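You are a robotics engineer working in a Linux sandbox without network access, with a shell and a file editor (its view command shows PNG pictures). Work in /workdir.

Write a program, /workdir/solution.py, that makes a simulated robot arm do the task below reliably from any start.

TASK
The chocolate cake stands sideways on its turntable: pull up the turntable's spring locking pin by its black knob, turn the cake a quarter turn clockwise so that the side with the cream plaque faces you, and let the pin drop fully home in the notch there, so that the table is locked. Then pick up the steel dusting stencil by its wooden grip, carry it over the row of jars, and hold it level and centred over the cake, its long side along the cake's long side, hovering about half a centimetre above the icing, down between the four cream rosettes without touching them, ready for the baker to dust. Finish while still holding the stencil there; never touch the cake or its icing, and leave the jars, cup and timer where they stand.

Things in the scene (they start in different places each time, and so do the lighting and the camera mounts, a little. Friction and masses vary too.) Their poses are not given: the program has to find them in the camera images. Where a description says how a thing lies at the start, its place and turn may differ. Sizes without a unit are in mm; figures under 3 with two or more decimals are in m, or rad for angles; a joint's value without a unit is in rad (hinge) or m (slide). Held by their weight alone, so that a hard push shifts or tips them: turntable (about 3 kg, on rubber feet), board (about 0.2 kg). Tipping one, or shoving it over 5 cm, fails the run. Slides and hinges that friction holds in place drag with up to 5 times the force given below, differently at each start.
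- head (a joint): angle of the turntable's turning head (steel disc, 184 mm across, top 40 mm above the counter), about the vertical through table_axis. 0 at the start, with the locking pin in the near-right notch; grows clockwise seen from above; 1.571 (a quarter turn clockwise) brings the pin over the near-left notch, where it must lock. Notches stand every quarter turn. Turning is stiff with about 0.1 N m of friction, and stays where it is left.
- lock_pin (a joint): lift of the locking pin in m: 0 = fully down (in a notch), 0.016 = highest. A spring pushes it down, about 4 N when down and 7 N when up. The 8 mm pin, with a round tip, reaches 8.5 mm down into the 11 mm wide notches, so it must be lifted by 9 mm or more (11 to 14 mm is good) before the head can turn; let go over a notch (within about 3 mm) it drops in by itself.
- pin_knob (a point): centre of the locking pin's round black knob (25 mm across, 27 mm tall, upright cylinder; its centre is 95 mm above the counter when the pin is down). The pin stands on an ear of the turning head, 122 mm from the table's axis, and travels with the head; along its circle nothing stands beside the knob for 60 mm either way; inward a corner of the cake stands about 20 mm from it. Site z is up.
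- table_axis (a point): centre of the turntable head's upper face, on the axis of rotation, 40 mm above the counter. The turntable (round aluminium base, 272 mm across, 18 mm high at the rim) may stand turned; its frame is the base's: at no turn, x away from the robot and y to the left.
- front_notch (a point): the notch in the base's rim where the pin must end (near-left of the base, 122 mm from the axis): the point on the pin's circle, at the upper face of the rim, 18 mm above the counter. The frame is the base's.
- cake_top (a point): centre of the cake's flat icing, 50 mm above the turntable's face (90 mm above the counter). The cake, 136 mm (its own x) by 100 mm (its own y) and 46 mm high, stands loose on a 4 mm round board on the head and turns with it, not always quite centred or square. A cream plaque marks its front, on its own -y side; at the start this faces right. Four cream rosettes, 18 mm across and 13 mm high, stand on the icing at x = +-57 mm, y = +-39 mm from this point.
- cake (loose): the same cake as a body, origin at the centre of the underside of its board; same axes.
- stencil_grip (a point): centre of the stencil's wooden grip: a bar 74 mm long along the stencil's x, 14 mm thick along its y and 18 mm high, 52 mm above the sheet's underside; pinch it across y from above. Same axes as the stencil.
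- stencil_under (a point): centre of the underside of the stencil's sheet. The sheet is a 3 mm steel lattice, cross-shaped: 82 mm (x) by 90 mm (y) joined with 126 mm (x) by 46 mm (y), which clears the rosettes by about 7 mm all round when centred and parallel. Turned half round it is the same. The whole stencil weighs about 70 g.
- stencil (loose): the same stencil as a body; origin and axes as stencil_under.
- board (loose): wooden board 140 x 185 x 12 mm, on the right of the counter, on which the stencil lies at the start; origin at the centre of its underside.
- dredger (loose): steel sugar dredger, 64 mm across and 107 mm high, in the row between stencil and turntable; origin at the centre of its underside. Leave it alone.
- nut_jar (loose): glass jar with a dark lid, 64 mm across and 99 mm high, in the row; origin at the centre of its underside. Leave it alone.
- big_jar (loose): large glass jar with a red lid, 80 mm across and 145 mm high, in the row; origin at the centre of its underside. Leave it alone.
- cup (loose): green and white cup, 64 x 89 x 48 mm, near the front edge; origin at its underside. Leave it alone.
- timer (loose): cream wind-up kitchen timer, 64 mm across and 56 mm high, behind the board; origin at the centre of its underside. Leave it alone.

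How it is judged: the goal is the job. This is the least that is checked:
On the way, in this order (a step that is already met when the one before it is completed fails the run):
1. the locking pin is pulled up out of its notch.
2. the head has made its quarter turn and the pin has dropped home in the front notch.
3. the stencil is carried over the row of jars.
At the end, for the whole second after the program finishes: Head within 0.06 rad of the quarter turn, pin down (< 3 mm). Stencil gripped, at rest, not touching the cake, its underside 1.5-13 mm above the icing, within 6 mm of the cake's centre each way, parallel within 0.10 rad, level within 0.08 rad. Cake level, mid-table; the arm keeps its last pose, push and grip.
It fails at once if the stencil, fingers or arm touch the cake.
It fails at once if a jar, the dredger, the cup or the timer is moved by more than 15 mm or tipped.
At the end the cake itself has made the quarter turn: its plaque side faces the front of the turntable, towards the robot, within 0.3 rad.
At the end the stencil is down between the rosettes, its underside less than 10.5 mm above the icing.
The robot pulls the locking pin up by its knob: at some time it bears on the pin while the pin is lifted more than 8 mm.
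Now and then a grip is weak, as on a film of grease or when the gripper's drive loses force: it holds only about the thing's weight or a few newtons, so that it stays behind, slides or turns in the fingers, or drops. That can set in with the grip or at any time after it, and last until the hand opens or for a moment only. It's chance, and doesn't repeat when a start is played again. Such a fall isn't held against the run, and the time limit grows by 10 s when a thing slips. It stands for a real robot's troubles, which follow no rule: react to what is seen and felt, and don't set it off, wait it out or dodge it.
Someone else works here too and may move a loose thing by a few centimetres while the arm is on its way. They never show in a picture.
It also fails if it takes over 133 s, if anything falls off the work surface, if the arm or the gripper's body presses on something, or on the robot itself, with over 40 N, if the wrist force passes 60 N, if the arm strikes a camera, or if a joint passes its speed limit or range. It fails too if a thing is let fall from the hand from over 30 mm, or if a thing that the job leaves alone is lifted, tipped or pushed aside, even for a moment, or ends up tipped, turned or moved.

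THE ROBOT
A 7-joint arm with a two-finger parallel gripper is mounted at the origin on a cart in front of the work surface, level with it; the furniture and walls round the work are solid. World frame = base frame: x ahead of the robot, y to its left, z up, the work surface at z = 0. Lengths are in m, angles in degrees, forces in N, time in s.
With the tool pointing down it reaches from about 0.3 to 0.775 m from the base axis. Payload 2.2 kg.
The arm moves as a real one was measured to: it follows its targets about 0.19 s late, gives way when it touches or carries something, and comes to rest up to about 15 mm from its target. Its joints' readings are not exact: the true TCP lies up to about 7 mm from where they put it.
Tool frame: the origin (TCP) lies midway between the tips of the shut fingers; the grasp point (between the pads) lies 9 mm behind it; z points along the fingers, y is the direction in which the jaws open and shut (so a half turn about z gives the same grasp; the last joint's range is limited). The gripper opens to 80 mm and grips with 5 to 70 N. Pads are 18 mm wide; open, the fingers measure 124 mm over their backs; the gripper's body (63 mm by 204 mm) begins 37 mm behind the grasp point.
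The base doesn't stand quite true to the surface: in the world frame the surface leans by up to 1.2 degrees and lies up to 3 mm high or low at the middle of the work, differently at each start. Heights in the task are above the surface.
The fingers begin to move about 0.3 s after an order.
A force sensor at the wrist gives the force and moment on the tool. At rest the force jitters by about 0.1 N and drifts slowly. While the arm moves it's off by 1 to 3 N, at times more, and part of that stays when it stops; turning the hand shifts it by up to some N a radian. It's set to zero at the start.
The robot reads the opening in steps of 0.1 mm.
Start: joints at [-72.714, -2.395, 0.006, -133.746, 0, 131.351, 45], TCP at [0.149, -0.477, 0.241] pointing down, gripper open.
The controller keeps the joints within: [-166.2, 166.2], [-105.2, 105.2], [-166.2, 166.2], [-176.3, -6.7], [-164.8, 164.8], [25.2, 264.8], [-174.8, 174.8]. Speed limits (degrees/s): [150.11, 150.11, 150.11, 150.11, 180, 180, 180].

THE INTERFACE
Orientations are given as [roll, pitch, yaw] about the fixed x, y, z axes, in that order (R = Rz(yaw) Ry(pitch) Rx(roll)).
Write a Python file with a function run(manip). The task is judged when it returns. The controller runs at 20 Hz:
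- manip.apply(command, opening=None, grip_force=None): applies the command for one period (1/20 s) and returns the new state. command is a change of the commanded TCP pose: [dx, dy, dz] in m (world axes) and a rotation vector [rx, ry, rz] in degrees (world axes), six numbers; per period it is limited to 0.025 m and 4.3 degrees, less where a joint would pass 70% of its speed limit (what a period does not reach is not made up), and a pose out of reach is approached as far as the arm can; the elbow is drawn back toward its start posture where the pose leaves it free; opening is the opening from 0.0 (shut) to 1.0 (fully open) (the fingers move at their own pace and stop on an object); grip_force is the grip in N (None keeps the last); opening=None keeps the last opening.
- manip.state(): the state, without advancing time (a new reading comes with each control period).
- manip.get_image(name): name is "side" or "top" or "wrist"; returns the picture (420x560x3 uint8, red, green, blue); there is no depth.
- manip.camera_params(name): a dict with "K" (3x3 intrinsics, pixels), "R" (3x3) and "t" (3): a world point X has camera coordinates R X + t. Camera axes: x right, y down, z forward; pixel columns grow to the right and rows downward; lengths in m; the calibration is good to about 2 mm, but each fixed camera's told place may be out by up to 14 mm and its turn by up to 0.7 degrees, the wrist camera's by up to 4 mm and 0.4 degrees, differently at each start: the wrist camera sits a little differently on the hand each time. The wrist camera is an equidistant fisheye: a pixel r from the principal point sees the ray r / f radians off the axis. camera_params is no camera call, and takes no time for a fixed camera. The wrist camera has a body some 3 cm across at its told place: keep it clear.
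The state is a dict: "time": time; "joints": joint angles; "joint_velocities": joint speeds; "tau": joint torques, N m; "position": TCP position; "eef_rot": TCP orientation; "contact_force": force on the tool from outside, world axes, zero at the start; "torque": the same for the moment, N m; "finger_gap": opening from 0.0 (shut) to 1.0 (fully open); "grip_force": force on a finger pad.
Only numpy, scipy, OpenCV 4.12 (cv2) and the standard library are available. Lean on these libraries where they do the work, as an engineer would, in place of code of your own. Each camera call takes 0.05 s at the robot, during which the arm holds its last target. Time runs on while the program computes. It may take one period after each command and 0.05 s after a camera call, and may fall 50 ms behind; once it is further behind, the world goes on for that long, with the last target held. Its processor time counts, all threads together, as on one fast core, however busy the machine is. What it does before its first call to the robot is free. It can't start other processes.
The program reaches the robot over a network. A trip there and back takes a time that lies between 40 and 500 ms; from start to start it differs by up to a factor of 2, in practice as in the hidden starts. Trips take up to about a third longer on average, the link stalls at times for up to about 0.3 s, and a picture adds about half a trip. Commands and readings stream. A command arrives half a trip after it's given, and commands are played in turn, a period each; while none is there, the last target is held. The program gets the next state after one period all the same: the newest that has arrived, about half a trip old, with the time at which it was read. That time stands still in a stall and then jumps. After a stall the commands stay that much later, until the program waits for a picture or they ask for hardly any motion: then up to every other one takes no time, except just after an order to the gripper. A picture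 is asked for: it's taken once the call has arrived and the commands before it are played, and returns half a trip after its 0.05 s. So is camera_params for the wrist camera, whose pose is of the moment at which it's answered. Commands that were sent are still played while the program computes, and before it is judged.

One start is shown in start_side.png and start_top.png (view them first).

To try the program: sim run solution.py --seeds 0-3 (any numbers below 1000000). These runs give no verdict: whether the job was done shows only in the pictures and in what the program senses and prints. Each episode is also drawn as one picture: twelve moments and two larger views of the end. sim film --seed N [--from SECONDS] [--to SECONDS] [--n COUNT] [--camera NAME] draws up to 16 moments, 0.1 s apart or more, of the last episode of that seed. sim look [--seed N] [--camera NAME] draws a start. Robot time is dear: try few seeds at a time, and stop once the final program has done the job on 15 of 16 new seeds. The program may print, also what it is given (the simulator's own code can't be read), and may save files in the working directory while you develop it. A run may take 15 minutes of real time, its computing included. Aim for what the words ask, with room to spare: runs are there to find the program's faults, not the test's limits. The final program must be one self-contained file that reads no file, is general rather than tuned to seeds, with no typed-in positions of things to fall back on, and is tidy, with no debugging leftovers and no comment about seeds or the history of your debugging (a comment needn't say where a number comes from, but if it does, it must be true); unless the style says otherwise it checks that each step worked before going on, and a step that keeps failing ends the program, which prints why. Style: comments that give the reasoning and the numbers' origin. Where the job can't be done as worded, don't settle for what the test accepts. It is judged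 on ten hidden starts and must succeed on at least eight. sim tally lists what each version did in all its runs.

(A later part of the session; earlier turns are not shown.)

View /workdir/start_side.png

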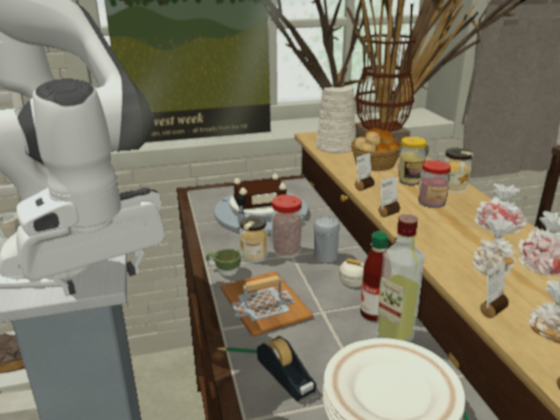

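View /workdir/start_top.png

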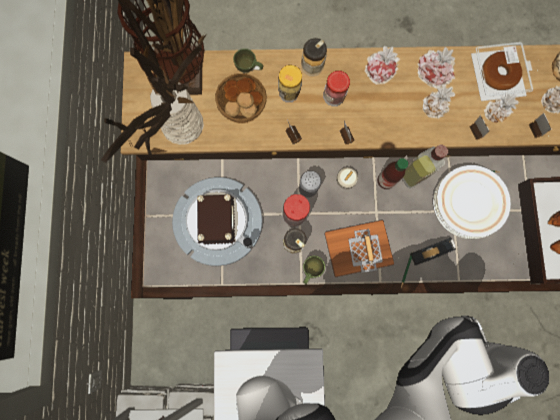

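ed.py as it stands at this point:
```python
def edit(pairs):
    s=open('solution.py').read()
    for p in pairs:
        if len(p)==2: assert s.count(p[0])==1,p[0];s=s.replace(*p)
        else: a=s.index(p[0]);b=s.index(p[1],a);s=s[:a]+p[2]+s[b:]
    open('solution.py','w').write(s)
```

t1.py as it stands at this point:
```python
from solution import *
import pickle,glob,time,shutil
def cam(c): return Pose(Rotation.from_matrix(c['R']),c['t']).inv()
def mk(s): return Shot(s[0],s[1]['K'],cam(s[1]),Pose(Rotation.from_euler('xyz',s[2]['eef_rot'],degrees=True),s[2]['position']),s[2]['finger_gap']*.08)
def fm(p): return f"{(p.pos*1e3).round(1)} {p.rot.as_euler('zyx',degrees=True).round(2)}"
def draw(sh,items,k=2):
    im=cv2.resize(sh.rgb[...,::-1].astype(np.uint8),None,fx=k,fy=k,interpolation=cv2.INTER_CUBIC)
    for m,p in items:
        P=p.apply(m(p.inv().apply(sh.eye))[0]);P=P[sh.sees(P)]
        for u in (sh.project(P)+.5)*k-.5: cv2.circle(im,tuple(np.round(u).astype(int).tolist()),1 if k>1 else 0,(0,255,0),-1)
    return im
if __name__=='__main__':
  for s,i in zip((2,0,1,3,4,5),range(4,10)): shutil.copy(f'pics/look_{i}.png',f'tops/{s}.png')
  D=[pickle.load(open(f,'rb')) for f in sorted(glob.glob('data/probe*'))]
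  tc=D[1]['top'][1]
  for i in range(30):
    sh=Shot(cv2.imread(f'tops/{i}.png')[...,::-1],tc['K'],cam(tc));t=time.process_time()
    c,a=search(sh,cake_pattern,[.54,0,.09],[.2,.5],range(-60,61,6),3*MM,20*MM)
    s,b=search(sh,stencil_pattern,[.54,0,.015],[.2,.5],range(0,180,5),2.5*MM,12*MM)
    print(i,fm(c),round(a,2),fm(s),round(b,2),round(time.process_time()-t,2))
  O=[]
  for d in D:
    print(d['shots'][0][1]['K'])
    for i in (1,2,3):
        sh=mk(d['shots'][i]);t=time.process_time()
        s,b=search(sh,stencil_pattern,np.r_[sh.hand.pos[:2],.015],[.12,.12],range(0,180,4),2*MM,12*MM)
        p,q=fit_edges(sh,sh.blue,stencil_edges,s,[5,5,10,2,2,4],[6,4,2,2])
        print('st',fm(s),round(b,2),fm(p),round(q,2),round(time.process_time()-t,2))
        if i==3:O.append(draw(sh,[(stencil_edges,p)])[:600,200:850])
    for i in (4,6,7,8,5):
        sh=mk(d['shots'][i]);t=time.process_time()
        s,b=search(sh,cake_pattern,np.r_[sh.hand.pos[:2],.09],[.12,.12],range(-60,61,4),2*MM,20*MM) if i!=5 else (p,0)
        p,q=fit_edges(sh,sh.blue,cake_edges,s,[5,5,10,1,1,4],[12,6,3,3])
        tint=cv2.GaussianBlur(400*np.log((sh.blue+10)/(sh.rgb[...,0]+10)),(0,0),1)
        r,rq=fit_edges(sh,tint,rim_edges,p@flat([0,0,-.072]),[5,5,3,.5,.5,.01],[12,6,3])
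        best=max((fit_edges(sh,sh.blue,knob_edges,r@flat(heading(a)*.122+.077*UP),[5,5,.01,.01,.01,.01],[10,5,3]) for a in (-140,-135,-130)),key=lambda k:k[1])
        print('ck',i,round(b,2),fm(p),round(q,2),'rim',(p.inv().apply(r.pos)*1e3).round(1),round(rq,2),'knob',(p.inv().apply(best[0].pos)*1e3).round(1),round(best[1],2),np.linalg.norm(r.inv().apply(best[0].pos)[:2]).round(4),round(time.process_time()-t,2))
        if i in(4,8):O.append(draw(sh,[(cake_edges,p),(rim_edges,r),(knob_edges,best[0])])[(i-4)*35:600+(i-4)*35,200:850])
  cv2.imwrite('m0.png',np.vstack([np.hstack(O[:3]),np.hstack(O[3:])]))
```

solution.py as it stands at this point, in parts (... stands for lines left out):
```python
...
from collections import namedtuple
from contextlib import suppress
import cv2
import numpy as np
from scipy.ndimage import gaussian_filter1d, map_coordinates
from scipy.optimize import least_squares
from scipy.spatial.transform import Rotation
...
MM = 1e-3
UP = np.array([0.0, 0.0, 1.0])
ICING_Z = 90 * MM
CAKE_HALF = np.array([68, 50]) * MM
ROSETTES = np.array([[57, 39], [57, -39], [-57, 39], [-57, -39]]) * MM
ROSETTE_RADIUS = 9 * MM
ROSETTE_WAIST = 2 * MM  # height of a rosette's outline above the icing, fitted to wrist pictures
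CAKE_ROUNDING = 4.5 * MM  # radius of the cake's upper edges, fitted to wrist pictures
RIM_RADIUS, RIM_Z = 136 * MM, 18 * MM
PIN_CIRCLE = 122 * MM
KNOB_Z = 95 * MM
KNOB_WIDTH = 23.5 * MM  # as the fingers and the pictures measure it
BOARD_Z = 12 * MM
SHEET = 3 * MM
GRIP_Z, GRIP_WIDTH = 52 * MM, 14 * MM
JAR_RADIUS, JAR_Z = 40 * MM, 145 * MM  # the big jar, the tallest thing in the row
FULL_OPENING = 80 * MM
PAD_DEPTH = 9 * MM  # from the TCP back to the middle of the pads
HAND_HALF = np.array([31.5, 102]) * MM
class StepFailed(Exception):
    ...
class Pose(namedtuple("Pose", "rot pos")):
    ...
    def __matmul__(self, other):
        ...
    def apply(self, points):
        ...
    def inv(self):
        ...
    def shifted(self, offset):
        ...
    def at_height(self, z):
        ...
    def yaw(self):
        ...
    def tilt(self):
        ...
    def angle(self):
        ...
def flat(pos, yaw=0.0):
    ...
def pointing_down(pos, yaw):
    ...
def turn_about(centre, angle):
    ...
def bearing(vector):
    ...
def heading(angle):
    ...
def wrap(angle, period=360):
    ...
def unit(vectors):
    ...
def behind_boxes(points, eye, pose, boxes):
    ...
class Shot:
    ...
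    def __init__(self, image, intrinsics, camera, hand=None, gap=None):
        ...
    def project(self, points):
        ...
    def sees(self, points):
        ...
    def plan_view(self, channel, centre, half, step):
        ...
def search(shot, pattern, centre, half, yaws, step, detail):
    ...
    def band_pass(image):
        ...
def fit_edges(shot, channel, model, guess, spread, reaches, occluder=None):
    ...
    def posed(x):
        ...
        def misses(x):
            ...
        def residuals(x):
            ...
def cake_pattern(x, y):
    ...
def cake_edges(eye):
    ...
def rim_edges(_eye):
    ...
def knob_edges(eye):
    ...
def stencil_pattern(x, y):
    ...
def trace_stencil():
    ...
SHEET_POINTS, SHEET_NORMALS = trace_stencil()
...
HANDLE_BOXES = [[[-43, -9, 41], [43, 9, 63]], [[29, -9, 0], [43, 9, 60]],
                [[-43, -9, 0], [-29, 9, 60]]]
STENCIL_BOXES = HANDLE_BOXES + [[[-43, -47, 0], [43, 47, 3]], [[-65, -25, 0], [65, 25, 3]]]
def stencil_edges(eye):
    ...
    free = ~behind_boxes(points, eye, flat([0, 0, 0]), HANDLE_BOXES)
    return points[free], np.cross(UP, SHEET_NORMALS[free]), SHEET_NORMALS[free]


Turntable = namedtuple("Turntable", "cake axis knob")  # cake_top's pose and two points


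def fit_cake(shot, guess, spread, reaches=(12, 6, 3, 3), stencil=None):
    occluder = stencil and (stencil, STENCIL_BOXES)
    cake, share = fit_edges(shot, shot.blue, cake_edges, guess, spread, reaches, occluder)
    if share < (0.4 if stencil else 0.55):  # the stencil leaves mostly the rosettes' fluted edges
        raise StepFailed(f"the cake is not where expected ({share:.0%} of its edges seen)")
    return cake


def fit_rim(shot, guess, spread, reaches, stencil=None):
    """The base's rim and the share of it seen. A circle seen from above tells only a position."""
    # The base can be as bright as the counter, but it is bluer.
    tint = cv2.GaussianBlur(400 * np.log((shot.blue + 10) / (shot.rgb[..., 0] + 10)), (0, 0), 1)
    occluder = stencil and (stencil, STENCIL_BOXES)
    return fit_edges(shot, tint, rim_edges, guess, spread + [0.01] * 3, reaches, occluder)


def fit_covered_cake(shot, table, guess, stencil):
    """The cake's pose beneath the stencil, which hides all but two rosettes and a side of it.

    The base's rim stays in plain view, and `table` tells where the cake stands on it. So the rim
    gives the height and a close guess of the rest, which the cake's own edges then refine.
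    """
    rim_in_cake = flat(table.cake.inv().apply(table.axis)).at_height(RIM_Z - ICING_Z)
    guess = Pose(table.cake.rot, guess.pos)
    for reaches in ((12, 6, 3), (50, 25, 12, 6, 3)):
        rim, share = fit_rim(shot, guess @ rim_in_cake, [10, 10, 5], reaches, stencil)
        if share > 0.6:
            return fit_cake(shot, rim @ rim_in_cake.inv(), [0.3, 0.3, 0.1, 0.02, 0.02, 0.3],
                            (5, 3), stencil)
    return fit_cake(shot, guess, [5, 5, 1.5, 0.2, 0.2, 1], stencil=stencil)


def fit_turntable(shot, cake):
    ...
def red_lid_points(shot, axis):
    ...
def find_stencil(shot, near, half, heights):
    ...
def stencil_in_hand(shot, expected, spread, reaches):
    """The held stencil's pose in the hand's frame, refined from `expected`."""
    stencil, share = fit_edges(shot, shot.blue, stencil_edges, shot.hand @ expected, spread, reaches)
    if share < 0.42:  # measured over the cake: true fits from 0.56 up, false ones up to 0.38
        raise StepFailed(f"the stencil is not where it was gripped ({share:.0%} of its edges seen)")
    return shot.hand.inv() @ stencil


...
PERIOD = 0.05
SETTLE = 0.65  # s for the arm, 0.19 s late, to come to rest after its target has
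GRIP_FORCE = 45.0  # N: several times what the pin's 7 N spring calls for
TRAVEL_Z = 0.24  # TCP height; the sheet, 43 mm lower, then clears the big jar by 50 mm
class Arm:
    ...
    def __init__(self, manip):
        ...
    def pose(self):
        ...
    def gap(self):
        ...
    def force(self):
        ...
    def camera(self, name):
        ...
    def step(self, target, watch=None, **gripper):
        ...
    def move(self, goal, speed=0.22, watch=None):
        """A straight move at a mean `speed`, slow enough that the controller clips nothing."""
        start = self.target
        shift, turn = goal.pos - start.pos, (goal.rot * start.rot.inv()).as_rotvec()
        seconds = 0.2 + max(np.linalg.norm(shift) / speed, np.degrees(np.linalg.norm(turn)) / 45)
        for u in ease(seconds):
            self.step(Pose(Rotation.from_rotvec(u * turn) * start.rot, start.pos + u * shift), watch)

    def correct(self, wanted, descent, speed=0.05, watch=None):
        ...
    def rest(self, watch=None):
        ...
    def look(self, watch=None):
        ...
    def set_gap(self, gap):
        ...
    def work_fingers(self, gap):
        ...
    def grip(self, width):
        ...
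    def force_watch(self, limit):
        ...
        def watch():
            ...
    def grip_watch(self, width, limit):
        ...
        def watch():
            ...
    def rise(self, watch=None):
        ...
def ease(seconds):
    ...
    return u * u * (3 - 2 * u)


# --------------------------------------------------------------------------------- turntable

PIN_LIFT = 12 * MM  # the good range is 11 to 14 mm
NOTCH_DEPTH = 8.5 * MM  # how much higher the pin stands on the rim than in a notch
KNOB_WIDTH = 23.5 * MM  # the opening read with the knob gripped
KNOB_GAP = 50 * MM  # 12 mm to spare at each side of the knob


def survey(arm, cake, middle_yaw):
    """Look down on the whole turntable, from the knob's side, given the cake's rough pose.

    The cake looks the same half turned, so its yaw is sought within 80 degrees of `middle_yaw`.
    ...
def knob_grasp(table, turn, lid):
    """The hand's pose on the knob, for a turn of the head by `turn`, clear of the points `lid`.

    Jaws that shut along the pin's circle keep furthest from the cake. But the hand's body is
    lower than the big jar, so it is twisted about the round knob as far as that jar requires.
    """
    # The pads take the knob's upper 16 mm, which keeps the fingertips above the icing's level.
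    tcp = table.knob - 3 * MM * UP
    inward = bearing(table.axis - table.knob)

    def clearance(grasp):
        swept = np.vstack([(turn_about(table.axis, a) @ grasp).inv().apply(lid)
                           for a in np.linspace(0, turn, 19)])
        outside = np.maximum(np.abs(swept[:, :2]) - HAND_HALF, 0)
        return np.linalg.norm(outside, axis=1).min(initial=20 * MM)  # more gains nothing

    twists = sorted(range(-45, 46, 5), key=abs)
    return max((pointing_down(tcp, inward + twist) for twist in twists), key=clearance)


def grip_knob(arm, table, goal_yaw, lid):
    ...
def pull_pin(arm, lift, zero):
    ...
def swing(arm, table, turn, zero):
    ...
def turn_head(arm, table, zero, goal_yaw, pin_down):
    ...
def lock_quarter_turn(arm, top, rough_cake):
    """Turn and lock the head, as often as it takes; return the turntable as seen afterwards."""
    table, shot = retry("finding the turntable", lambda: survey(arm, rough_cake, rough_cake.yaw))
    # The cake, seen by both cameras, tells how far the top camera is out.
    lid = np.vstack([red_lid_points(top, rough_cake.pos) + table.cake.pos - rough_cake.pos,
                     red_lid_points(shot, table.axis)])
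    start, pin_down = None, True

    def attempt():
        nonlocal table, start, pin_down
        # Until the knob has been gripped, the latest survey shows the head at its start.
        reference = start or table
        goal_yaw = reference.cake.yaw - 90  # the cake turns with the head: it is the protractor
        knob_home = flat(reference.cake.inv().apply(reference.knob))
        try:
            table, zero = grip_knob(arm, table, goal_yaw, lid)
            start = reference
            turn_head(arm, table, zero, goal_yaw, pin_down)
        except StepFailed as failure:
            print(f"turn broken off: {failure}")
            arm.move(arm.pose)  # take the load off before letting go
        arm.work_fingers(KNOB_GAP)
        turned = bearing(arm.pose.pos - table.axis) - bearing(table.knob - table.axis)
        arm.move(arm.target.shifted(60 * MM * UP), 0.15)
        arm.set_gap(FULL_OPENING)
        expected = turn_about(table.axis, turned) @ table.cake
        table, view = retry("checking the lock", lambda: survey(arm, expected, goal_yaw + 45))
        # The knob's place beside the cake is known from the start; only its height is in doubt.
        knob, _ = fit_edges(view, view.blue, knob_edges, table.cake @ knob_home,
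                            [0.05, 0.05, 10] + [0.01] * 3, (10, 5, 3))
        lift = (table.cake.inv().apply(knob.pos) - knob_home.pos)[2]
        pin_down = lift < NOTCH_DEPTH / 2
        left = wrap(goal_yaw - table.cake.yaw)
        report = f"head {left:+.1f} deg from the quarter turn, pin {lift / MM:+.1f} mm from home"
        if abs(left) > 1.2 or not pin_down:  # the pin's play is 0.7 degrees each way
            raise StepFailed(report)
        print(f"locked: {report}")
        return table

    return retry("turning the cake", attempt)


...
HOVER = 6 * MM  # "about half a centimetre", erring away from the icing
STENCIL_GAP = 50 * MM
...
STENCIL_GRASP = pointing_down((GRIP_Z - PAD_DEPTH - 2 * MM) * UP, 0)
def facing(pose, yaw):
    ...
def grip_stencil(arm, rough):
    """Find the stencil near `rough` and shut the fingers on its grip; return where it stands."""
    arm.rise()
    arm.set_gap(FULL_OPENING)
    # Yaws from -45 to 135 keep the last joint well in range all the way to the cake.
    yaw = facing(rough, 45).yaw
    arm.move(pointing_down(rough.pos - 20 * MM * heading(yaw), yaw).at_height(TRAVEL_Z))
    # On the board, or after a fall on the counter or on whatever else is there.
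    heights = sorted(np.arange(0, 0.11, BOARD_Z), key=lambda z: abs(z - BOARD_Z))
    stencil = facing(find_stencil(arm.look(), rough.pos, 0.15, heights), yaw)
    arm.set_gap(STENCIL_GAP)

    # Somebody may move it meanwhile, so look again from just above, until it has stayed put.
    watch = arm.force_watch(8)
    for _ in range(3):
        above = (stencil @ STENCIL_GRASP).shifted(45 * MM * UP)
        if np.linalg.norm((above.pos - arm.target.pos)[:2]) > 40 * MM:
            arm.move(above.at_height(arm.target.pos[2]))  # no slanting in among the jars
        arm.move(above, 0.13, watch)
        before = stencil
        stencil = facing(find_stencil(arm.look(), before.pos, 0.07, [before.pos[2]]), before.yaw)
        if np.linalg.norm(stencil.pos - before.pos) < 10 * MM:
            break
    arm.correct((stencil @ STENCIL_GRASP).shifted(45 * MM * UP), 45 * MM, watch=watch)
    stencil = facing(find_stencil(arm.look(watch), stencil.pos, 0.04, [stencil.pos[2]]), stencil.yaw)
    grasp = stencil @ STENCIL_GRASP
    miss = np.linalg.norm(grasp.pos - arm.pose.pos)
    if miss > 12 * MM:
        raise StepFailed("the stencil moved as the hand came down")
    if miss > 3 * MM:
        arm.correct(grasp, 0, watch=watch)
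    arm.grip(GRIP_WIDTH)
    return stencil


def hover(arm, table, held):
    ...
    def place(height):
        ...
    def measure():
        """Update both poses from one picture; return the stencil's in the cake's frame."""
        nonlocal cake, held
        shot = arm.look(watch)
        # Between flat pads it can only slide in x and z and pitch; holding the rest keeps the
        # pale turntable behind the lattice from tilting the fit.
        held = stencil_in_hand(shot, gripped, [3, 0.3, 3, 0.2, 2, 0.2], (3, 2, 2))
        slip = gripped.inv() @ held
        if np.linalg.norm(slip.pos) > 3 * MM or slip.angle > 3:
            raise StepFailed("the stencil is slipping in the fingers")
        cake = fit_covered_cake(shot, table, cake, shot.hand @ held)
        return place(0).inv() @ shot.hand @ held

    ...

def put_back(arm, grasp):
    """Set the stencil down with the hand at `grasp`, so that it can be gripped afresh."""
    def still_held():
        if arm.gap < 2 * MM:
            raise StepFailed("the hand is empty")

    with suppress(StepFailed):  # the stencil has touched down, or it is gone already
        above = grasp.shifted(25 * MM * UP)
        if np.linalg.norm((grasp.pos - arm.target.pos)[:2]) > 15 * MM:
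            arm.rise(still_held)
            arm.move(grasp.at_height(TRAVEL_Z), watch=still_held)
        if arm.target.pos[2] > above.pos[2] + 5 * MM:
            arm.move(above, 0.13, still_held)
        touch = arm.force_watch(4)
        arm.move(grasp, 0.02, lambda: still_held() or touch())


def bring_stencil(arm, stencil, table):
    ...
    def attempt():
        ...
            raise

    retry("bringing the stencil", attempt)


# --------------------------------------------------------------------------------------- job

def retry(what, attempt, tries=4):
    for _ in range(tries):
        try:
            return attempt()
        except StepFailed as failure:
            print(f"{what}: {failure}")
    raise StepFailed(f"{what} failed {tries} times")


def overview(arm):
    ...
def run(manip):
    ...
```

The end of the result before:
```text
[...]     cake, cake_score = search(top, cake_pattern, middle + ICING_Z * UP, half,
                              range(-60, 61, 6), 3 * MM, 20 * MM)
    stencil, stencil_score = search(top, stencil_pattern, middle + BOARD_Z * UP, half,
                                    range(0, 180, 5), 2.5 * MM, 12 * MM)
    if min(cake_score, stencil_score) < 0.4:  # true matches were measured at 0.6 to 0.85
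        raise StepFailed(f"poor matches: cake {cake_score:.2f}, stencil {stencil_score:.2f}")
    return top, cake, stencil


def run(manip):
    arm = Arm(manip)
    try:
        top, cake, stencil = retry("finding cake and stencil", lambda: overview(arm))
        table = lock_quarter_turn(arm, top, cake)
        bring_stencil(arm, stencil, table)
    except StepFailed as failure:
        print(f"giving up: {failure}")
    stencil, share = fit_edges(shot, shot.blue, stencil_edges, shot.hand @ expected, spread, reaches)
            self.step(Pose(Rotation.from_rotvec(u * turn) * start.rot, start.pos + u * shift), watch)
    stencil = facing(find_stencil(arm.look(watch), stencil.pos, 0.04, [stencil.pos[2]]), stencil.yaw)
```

```bash
cd /workdir; python3 - <<'E'
from ed import edit
edit([
("KNOB_WIDTH = 23.5 * MM  # the opening read with the knob gripped\n",""),
("def fit_cake(","def fit_rim(",'''def fit_cake(shot, guess, spread, reaches=(12, 6, 3, 3), stencil=None, least=0.55):
    """The cake's pose, refined from `guess`; at `least` this share of its edges must be seen."""
    occluder = stencil and (stencil, STENCIL_BOXES)
    cake, share = fit_edges(shot, shot.blue, cake_edges, guess, spread, reaches, occluder)
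    if share < least:
        raise StepFailed(f"the cake is not where expected ({share:.0%} of its edges seen)")
    return cake


'''),
("            return fit_cake(shot, rim @","    return fit_cake(shot, guess, [5, 5, 1.5",'''            with suppress(StepFailed):
                return fit_cake(shot, rim @ rim_in_cake.inv(), [0.3, 0.3, 0.1, 0.02, 0.02, 0.3],
                                (5, 3), stencil, least=0.4)
    # The rim does not show, or the cake has shifted on it: go by the cake alone.
'''),
("    stencil, share = fit_edges(shot, shot.blue, stencil_edges, shot.hand @ expected, spread, reaches)","    guess = shot.hand @ expected\n    stencil, share = fit_edges(shot, shot.blue, stencil_edges, guess, spread, reaches)"),
("            self.step(Pose(Rotation.from_rotvec(u * turn) * start.rot, start.pos + u * shift), watch)","            rot = Rotation.from_rotvec(u * turn) * start.rot\n            self.step(Pose(rot, start.pos + u * shift), watch)"),
("    stencil = facing(find_stencil(arm.look(watch), stencil.pos","    shot = arm.look(watch)\n    stencil = facing(find_stencil(shot, stencil.pos"),
("keeps the fingertips above the icing's level","keeps the fingertips about level with the icing"),
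("abs(left) > 1.2 or not pin_down:  # the pin's play is 0.7 degrees each way","abs(left) > 1.4 or not pin_down:  # 0.7 degrees of play, and as much for measuring"),
("def retry(what, attempt, tries=4):\n",'def retry(what, attempt, tries=5):\n    """Repeat a step until it works, saying why each time it did not."""\n'),
("as often as it takes;","trying again if need be;"),
])
E
awk 'length>100' solution.py; python3 -m pyflakes solution.py 2>&1 | head; sim run solution.py --seeds 200-205
```

```text
seed 200: ran (59.05 s, 0.72 s of it while the program computed)
  peaks (forces smoothed over 0.04 s; joint_speed as a share of its limit): {'wrist_N': 9.35, 'joint_speed': 0.24}
  printed:
    locked: head +0.1 deg from the quarter turn, pin -0.0 mm from home
    hovering 6.3 mm above the icing, (-0.9, +0.2) mm from its centre, turned +0.0 deg, tilted 0.4 deg
seed 201: ran (62.64 s, 0.75 s of it while the program computed)
  peaks (forces smoothed over 0.04 s; joint_speed as a share of its limit): {'wrist_N': 7.71, 'joint_speed': 0.45}
  printed:
    locked: head +0.5 deg from the quarter turn, pin +0.8 mm from home
    hovering 5.9 mm above the icing, (-1.3, -1.0) mm from its centre, turned +0.2 deg, tilted 0.1 deg
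seed 202: ran (57.53 s, 0.55 s of it while the program computed)
  peaks (forces smoothed over 0.04 s; joint_speed as a share of its limit): {'wrist_N': 7.84, 'joint_speed': 0.47}
  printed:
    locked: head +0.4 deg from the quarter turn, pin -0.7 mm from home
    hovering 6.0 mm above the icing, (-0.7, -0.5) mm from its centre, turned +0.2 deg, tilted 0.1 deg
seed 203: ran (61.66 s, 0.62 s of it while the program computed)
  peaks (forces smoothed over 0.04 s; joint_speed as a share of its limit): {'wrist_N': 8.2, 'joint_speed': 0.41}
  printed:
    locked: head +0.1 deg from the quarter turn, pin +0.0 mm from home
    hovering 6.1 mm above the icing, (-1.2, +0.1) mm from its centre, turned +0.1 deg, tilted 0.5 deg
seed 204: ran (59.91 s, 0.8 s of it while the program computed)
  peaks (forces smoothed over 0.04 s; joint_speed as a share of its limit): {'wrist_N': 8.53, 'joint_speed': 0.24}
  printed:
    locked: head +0.1 deg from the quarter turn, pin +0.3 mm from home
    hovering 6.2 mm above the icing, (-0.9, -0.1) mm from its centre, turned +0.0 deg, tilted 0.2 deg
seed 205: ran (64.25 s, 0.63 s of it while the program computed)
  peaks (forces smoothed over 0.04 s; joint_speed as a share of its limit): {'wrist_N': 9.23, 'joint_speed': 0.48}
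  printed:
    locked: head +0.1 deg from the quarter turn, pin +0.7 mm from home
    hovering 6.1 mm above the icing, (-0.5, +0.2) mm from its centre, turned +0.0 deg, tilted 0.1 deg
seed 200 drawn, picture: /workdir/pics/film_22_200.png
seed 201 drawn, picture: /workdir/pics/film_22_201.png
seed 202 drawn, picture: /workdir/pics/film_22_202.png
seed 203 drawn, picture: /workdir/pics/film_22_203.png
seed 204 drawn, picture: /workdir/pics/film_22_204.png
seed 205 drawn, picture: /workdir/pics/film_22_205.png
6 run
```

```bash
cd /workdir; sim run solution.py --seeds 206-210 | grep -v drawn;  sim run solution.py --seeds 211-215 | grep -v drawn
```

```text
seed 206: ran (57.33 s, 0.67 s of it while the program computed)
  peaks (forces smoothed over 0.04 s; joint_speed as a share of its limit): {'wrist_N': 7.95, 'joint_speed': 0.45}
  printed:
    locked: head -0.0 deg from the quarter turn, pin -1.1 mm from home
    hovering 6.1 mm above the icing, (-2.2, -1.1) mm from its centre, turned +0.4 deg, tilted 0.5 deg
seed 207: ran (60.2 s, 0.53 s of it while the program computed)
  peaks (forces smoothed over 0.04 s; joint_speed as a share of its limit): {'wrist_N': 8.06, 'joint_speed': 0.48}
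  printed:
    locked: head -0.1 deg from the quarter turn, pin -0.7 mm from home
    hovering 6.0 mm above the icing, (-0.7, -0.3) mm from its centre, turned +0.0 deg, tilted 0.2 deg
seed 208: ran (63.24 s, 0.61 s of it while the program computed)
  peaks (forces smoothed over 0.04 s; joint_speed as a share of its limit): {'wrist_N': 7.99, 'joint_speed': 0.53}
  printed:
    locked: head +0.2 deg from the quarter turn, pin +0.4 mm from home
    hovering 6.2 mm above the icing, (-1.8, -0.9) mm from its centre, turned +0.1 deg, tilted 0.1 deg
seed 209: ran (58.68 s, 0.32 s of it while the program computed)
  peaks (forces smoothed over 0.04 s; joint_speed as a share of its limit): {'wrist_N': 8.46, 'joint_speed': 0.36}
  printed:
    locked: head +0.2 deg from the quarter turn, pin +0.4 mm from home
    hovering 6.3 mm above the icing, (-0.6, -0.6) mm from its centre, turned +0.2 deg, tilted 0.1 deg
seed 210: ran (74.98 s, 0.8 s of it while the program computed)
  peaks (forces smoothed over 0.04 s; joint_speed as a share of its limit): {'wrist_N': 8.38, 'joint_speed': 0.36}
  printed:
    locked: head +0.2 deg from the quarter turn, pin +0.5 mm from home
    bringing the stencil: the grip is weak: 4.4 N
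    hovering 6.3 mm above the icing, (-0.6, -0.2) mm from its centre, turned +0.1 deg, tilted 0.2 deg
5 run
seed 211: ran (58.26 s, 0.76 s of it while the program computed)
  peaks (forces smoothed over 0.04 s; joint_speed as a share of its limit): {'wrist_N': 7.61, 'joint_speed': 0.52}
  printed:
    locked: head +0.3 deg from the quarter turn, pin +0.1 mm from home
    hovering 6.4 mm above the icing, (-1.1, -0.7) mm from its centre, turned -0.1 deg, tilted 0.5 deg
seed 212: ran (63.3 s, 0.7 s of it while the program computed)
  peaks (forces smoothed over 0.04 s; joint_speed as a share of its limit): {'wrist_N': 8.31, 'joint_speed': 0.51}
  printed:
    locked: head +0.3 deg from the quarter turn, pin -1.6 mm from home
    hovering 6.2 mm above the icing, (-0.1, -0.2) mm from its centre, turned +0.0 deg, tilted 0.0 deg
seed 213: ran (56.46 s, 0.68 s of it while the program computed)
  peaks (forces smoothed over 0.04 s; joint_speed as a share of its limit): {'wrist_N': 7.86, 'joint_speed': 0.27}
  printed:
    locked: head +0.4 deg from the quarter turn, pin -0.9 mm from home
    hovering 6.1 mm above the icing, (-1.6, -0.2) mm from its centre, turned +0.3 deg, tilted 0.7 deg
seed 214: ran (59.88 s, 0.63 s of it while the program computed)
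  peaks (forces smoothed over 0.04 s; joint_speed as a share of its limit): {'wrist_N': 7.84, 'joint_speed': 0.52}
  printed:
    locked: head +0.3 deg from the quarter turn, pin +0.4 mm from home
    hovering 5.7 mm above the icing, (-1.8, -1.0) mm from its centre, turned -0.1 deg, tilted 0.2 deg
seed 215: ran (58.65 s, 0.78 s of it while the program computed)
  peaks (forces smoothed over 0.04 s; joint_speed as a share of its limit): {'wrist_N': 7.99, 'joint_speed': 0.3}
  printed:
    locked: head +0.3 deg from the quarter turn, pin -0.2 mm from home
    hovering 5.9 mm above the icing, (-2.0, -0.6) mm from its centre, turned +0.4 deg, tilted 0.3 deg
5 run
```

```bash
cd /workdir; for s in $(seq 200 215); do f=$(sim look --seed $s --camera top | awk '{print $2}'); cp $f tops/$s.png; done; python3 - <<'E'
import cv2,numpy as np,glob
W=[];T=[]
for s in range(200,216):
    f=cv2.imread(glob.glob(f'pics/film_*_{s}.png')[0]);w=f[675+60:675+390,20:460].copy();cv2.putText(w,str(s),(5,320),0,.7,(0,255,255),2);W.append(w)
    e=cv2.resize(f[675:,600:],(560,420),interpolation=cv2.INTER_AREA);a=cv2.imread(f'tops/{s}.png')
    g=[cv2.cvtColor(x,6).astype(np.float32)[135:305,140:440] for x in (a,e)]
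    _,M=cv2.findTransformECC(g[0],g[1],np.eye(2,3,dtype=np.float32),cv2.MOTION_AFFINE,(3,100,1e-5),np.uint8(np.mgrid[:170,:300][1]>130),5)
    b=cv2.warpAffine(g[1],M,(300,170),flags=cv2.INTER_LINEAR|cv2.WARP_INVERSE_MAP);b*=np.median(g[0][:,140:])/np.median(b[:,140:])
    T.append(cv2.resize(np.clip(np.dstack([b,b,g[0]]),0,255).astype(np.uint8),None,fx=1.6,fy=1.6,interpolation=2))
for n,I in (('m0',W),('m1',T)): cv2.imwrite(n+'.png',np.vstack([np.hstack(I[i:i+4]) for i in range(0,16,4)]))
E
sim tally; sed -n '1,48p' solution.py
```

View /workdir/m0.png

View /workdir/m1.png

```text
version 1, probe.py: 1 runs, on seeds 0; peak wrist force 0 N, highest fall 0 mm, largest shift of a thing to be left alone 0 mm
version 2, probe.py: 2 runs, on seeds 0,20; peak wrist force 2 N, highest fall 0 mm, largest shift of a thing to be left alone 0 mm
version 3, dbg.py: 1 runs, on seeds 0; peak wrist force 13 N, highest fall 0 mm, largest shift of a thing to be left alone 0 mm
version 4, dbg.py: 4 runs, on seeds 6,10,13,23; peak wrist force 16 N, highest fall 0 mm, largest shift of a thing to be left alone 0 mm
version 5, dbg.py: 1 runs, on seeds 1; peak wrist force 11 N, highest fall 9 mm, largest shift of a thing to be left alone 0 mm
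version 6, dbg.py: 1 runs, on seeds 5; peak wrist force 9 N, highest fall 154 mm, largest shift of a thing to be left alone 0 mm
version 7, dbg.py: 6 runs, on seeds 20,29,100-103; peak wrist force 13 N, highest fall 0 mm, largest shift of a thing to be left alone 0 mm
version 8, solution.py as it stands: 16 runs, on seeds 200-215; peak wrist force 9 N, highest fall 0 mm, largest shift of a thing to be left alone 0 mm
"""Turn the cake a quarter turn, lock the turntable, and hold the stencil over the icing.

The top camera (3 mm a pixel, up to 14 mm out) only says where to look. Poses come from fitting
edge models to wrist pictures. The last step needs about 2 mm, while the joint readings and the
wrist camera's mount are out by up to 7 and 4 mm; so stencil and cake are measured in the same
picture, where these errors cancel, and the hand is moved by the difference.

Lengths are in m and angles in degrees. Sizes come from the task's description unless a comment
says otherwise; speeds, tolerances and thresholds are design choices.
"""
from collections import namedtuple
from contextlib import suppress

import cv2
import numpy as np
from scipy.ndimage import gaussian_filter1d, map_coordinates
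from scipy.optimize import least_squares
from scipy.spatial.transform import Rotation

cv2.setNumThreads(1)  # processor time is charged for all threads together

MM = 1e-3
UP = np.array([0.0, 0.0, 1.0])

ICING_Z = 90 * MM
CAKE_HALF = np.array([68, 50]) * MM
ROSETTES = np.array([[57, 39], [57, -39], [-57, 39], [-57, -39]]) * MM
ROSETTE_RADIUS = 9 * MM
ROSETTE_WAIST = 2 * MM  # height of a rosette's outline above the icing, fitted to wrist pictures
CAKE_ROUNDING = 4.5 * MM  # radius of the cake's upper edges, fitted to wrist pictures
RIM_RADIUS, RIM_Z = 136 * MM, 18 * MM
PIN_CIRCLE = 122 * MM
KNOB_Z = 95 * MM
KNOB_WIDTH = 23.5 * MM  # as the fingers and the pictures measure it
BOARD_Z = 12 * MM
SHEET = 3 * MM
GRIP_Z, GRIP_WIDTH = 52 * MM, 14 * MM
JAR_RADIUS, JAR_Z = 40 * MM, 145 * MM  # the big jar, the tallest thing in the row
FULL_OPENING = 80 * MM
PAD_DEPTH = 9 * MM  # from the TCP back to the middle of the pads
HAND_HALF = np.array([31.5, 102]) * MM


class StepFailed(Exception):
    """A step did not do what it should; the message says why."""


# ---------------------------------------------------------------------------------- geometry
```

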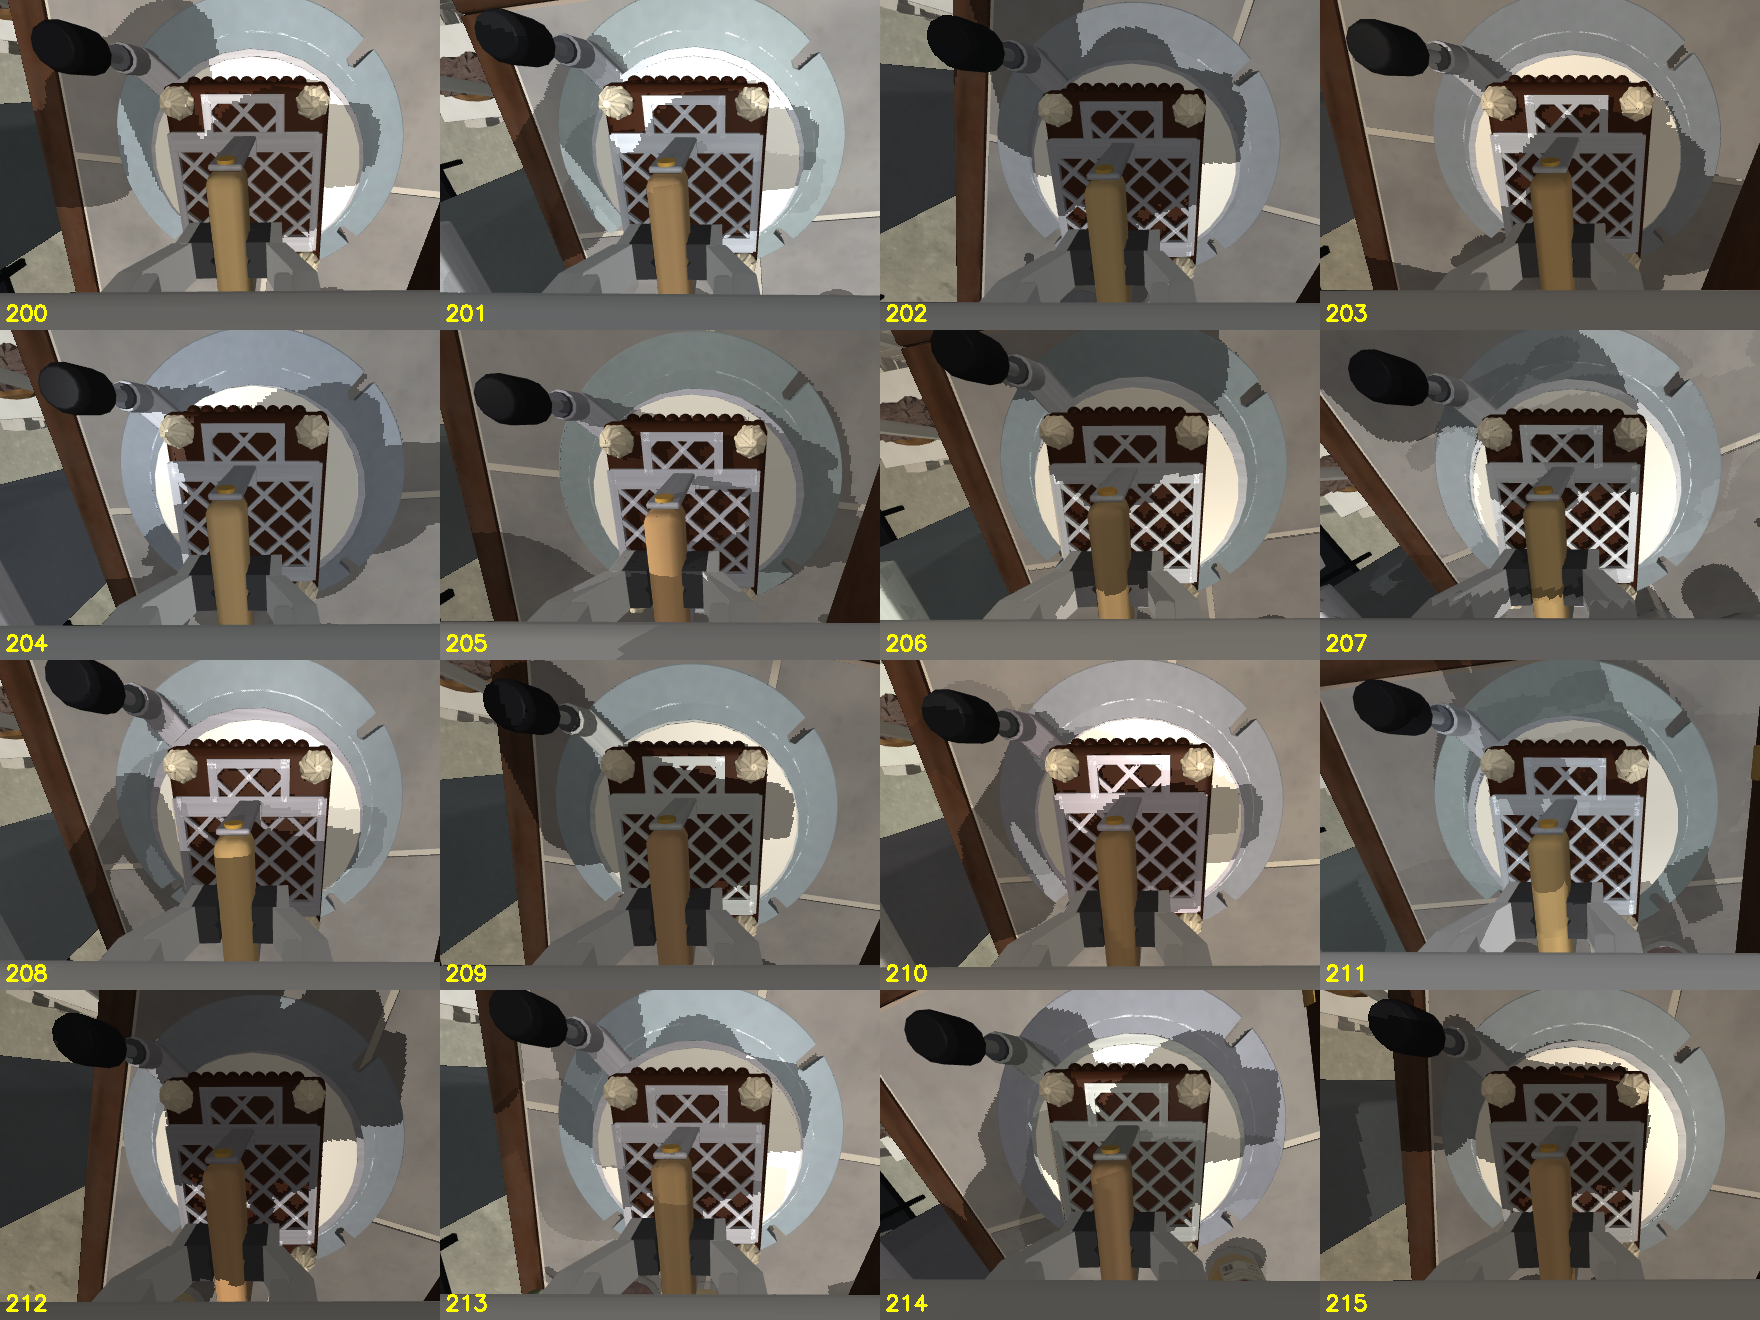

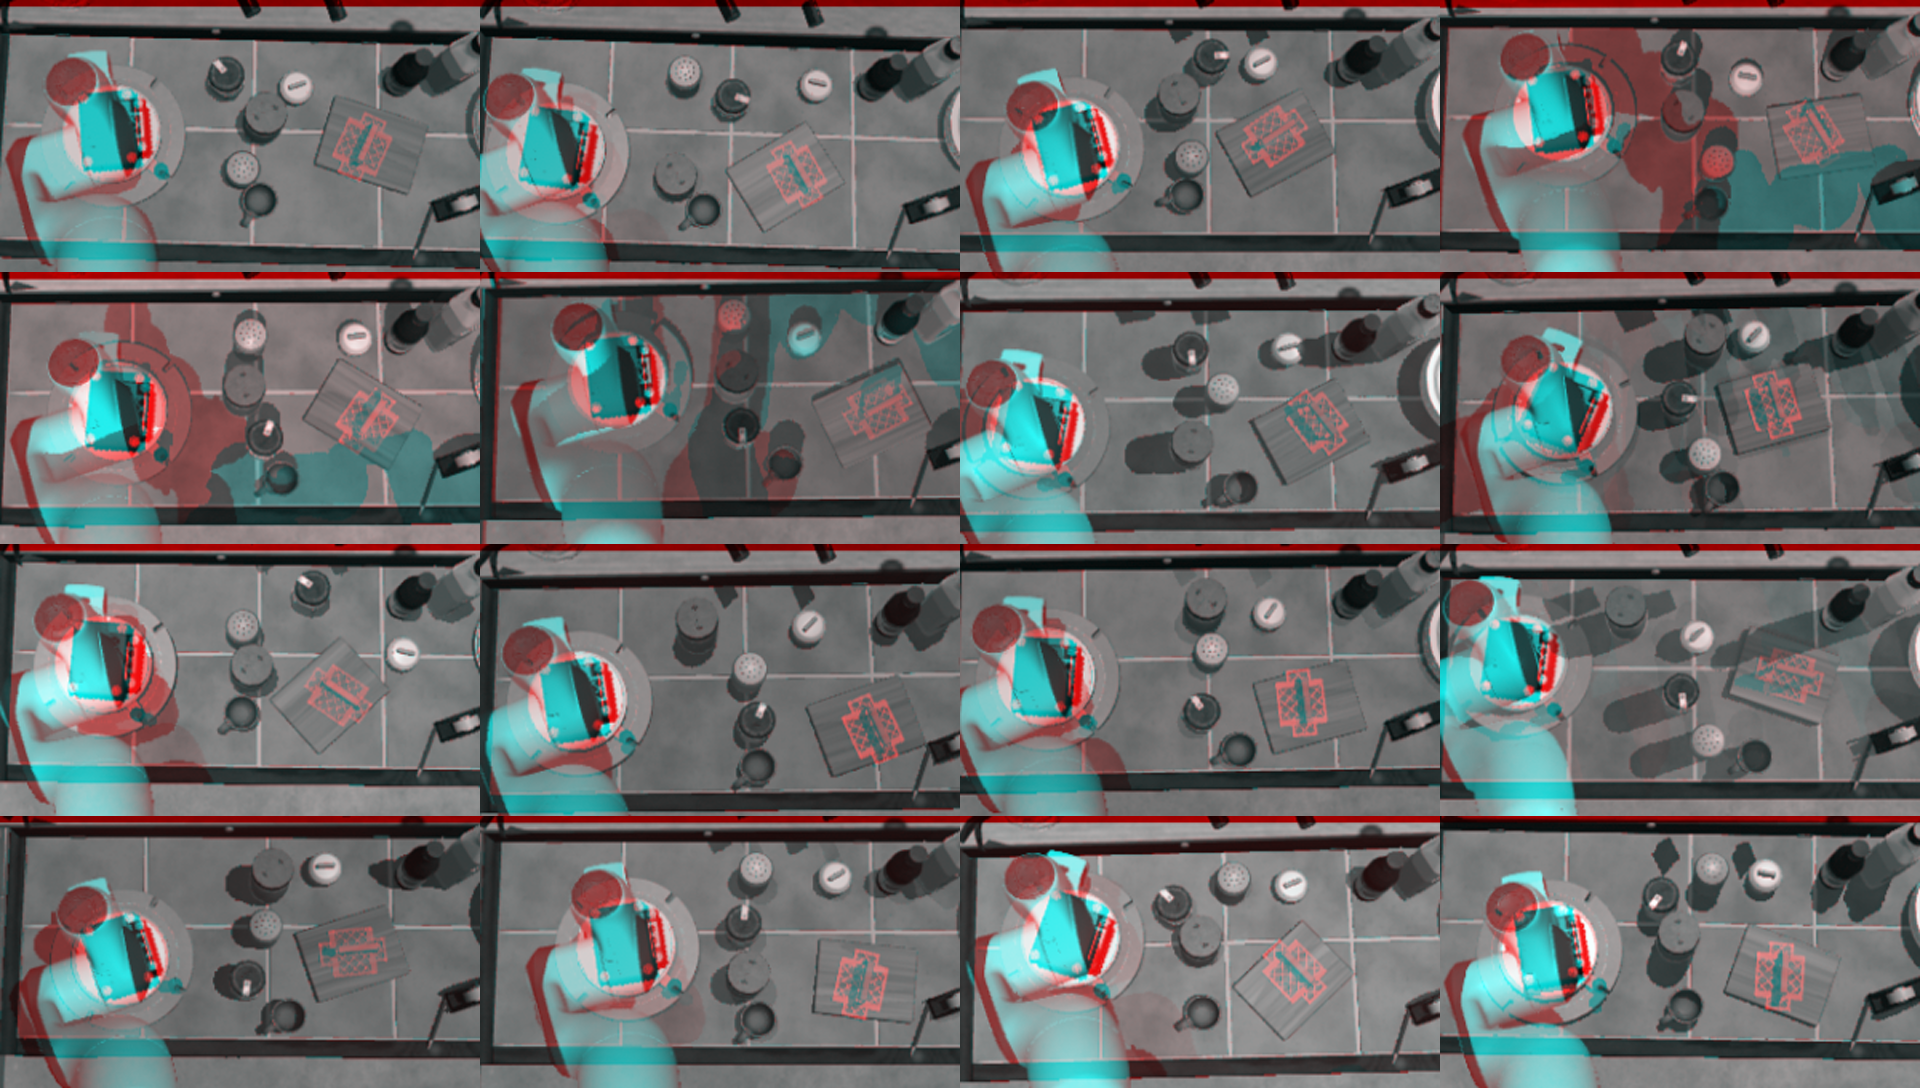

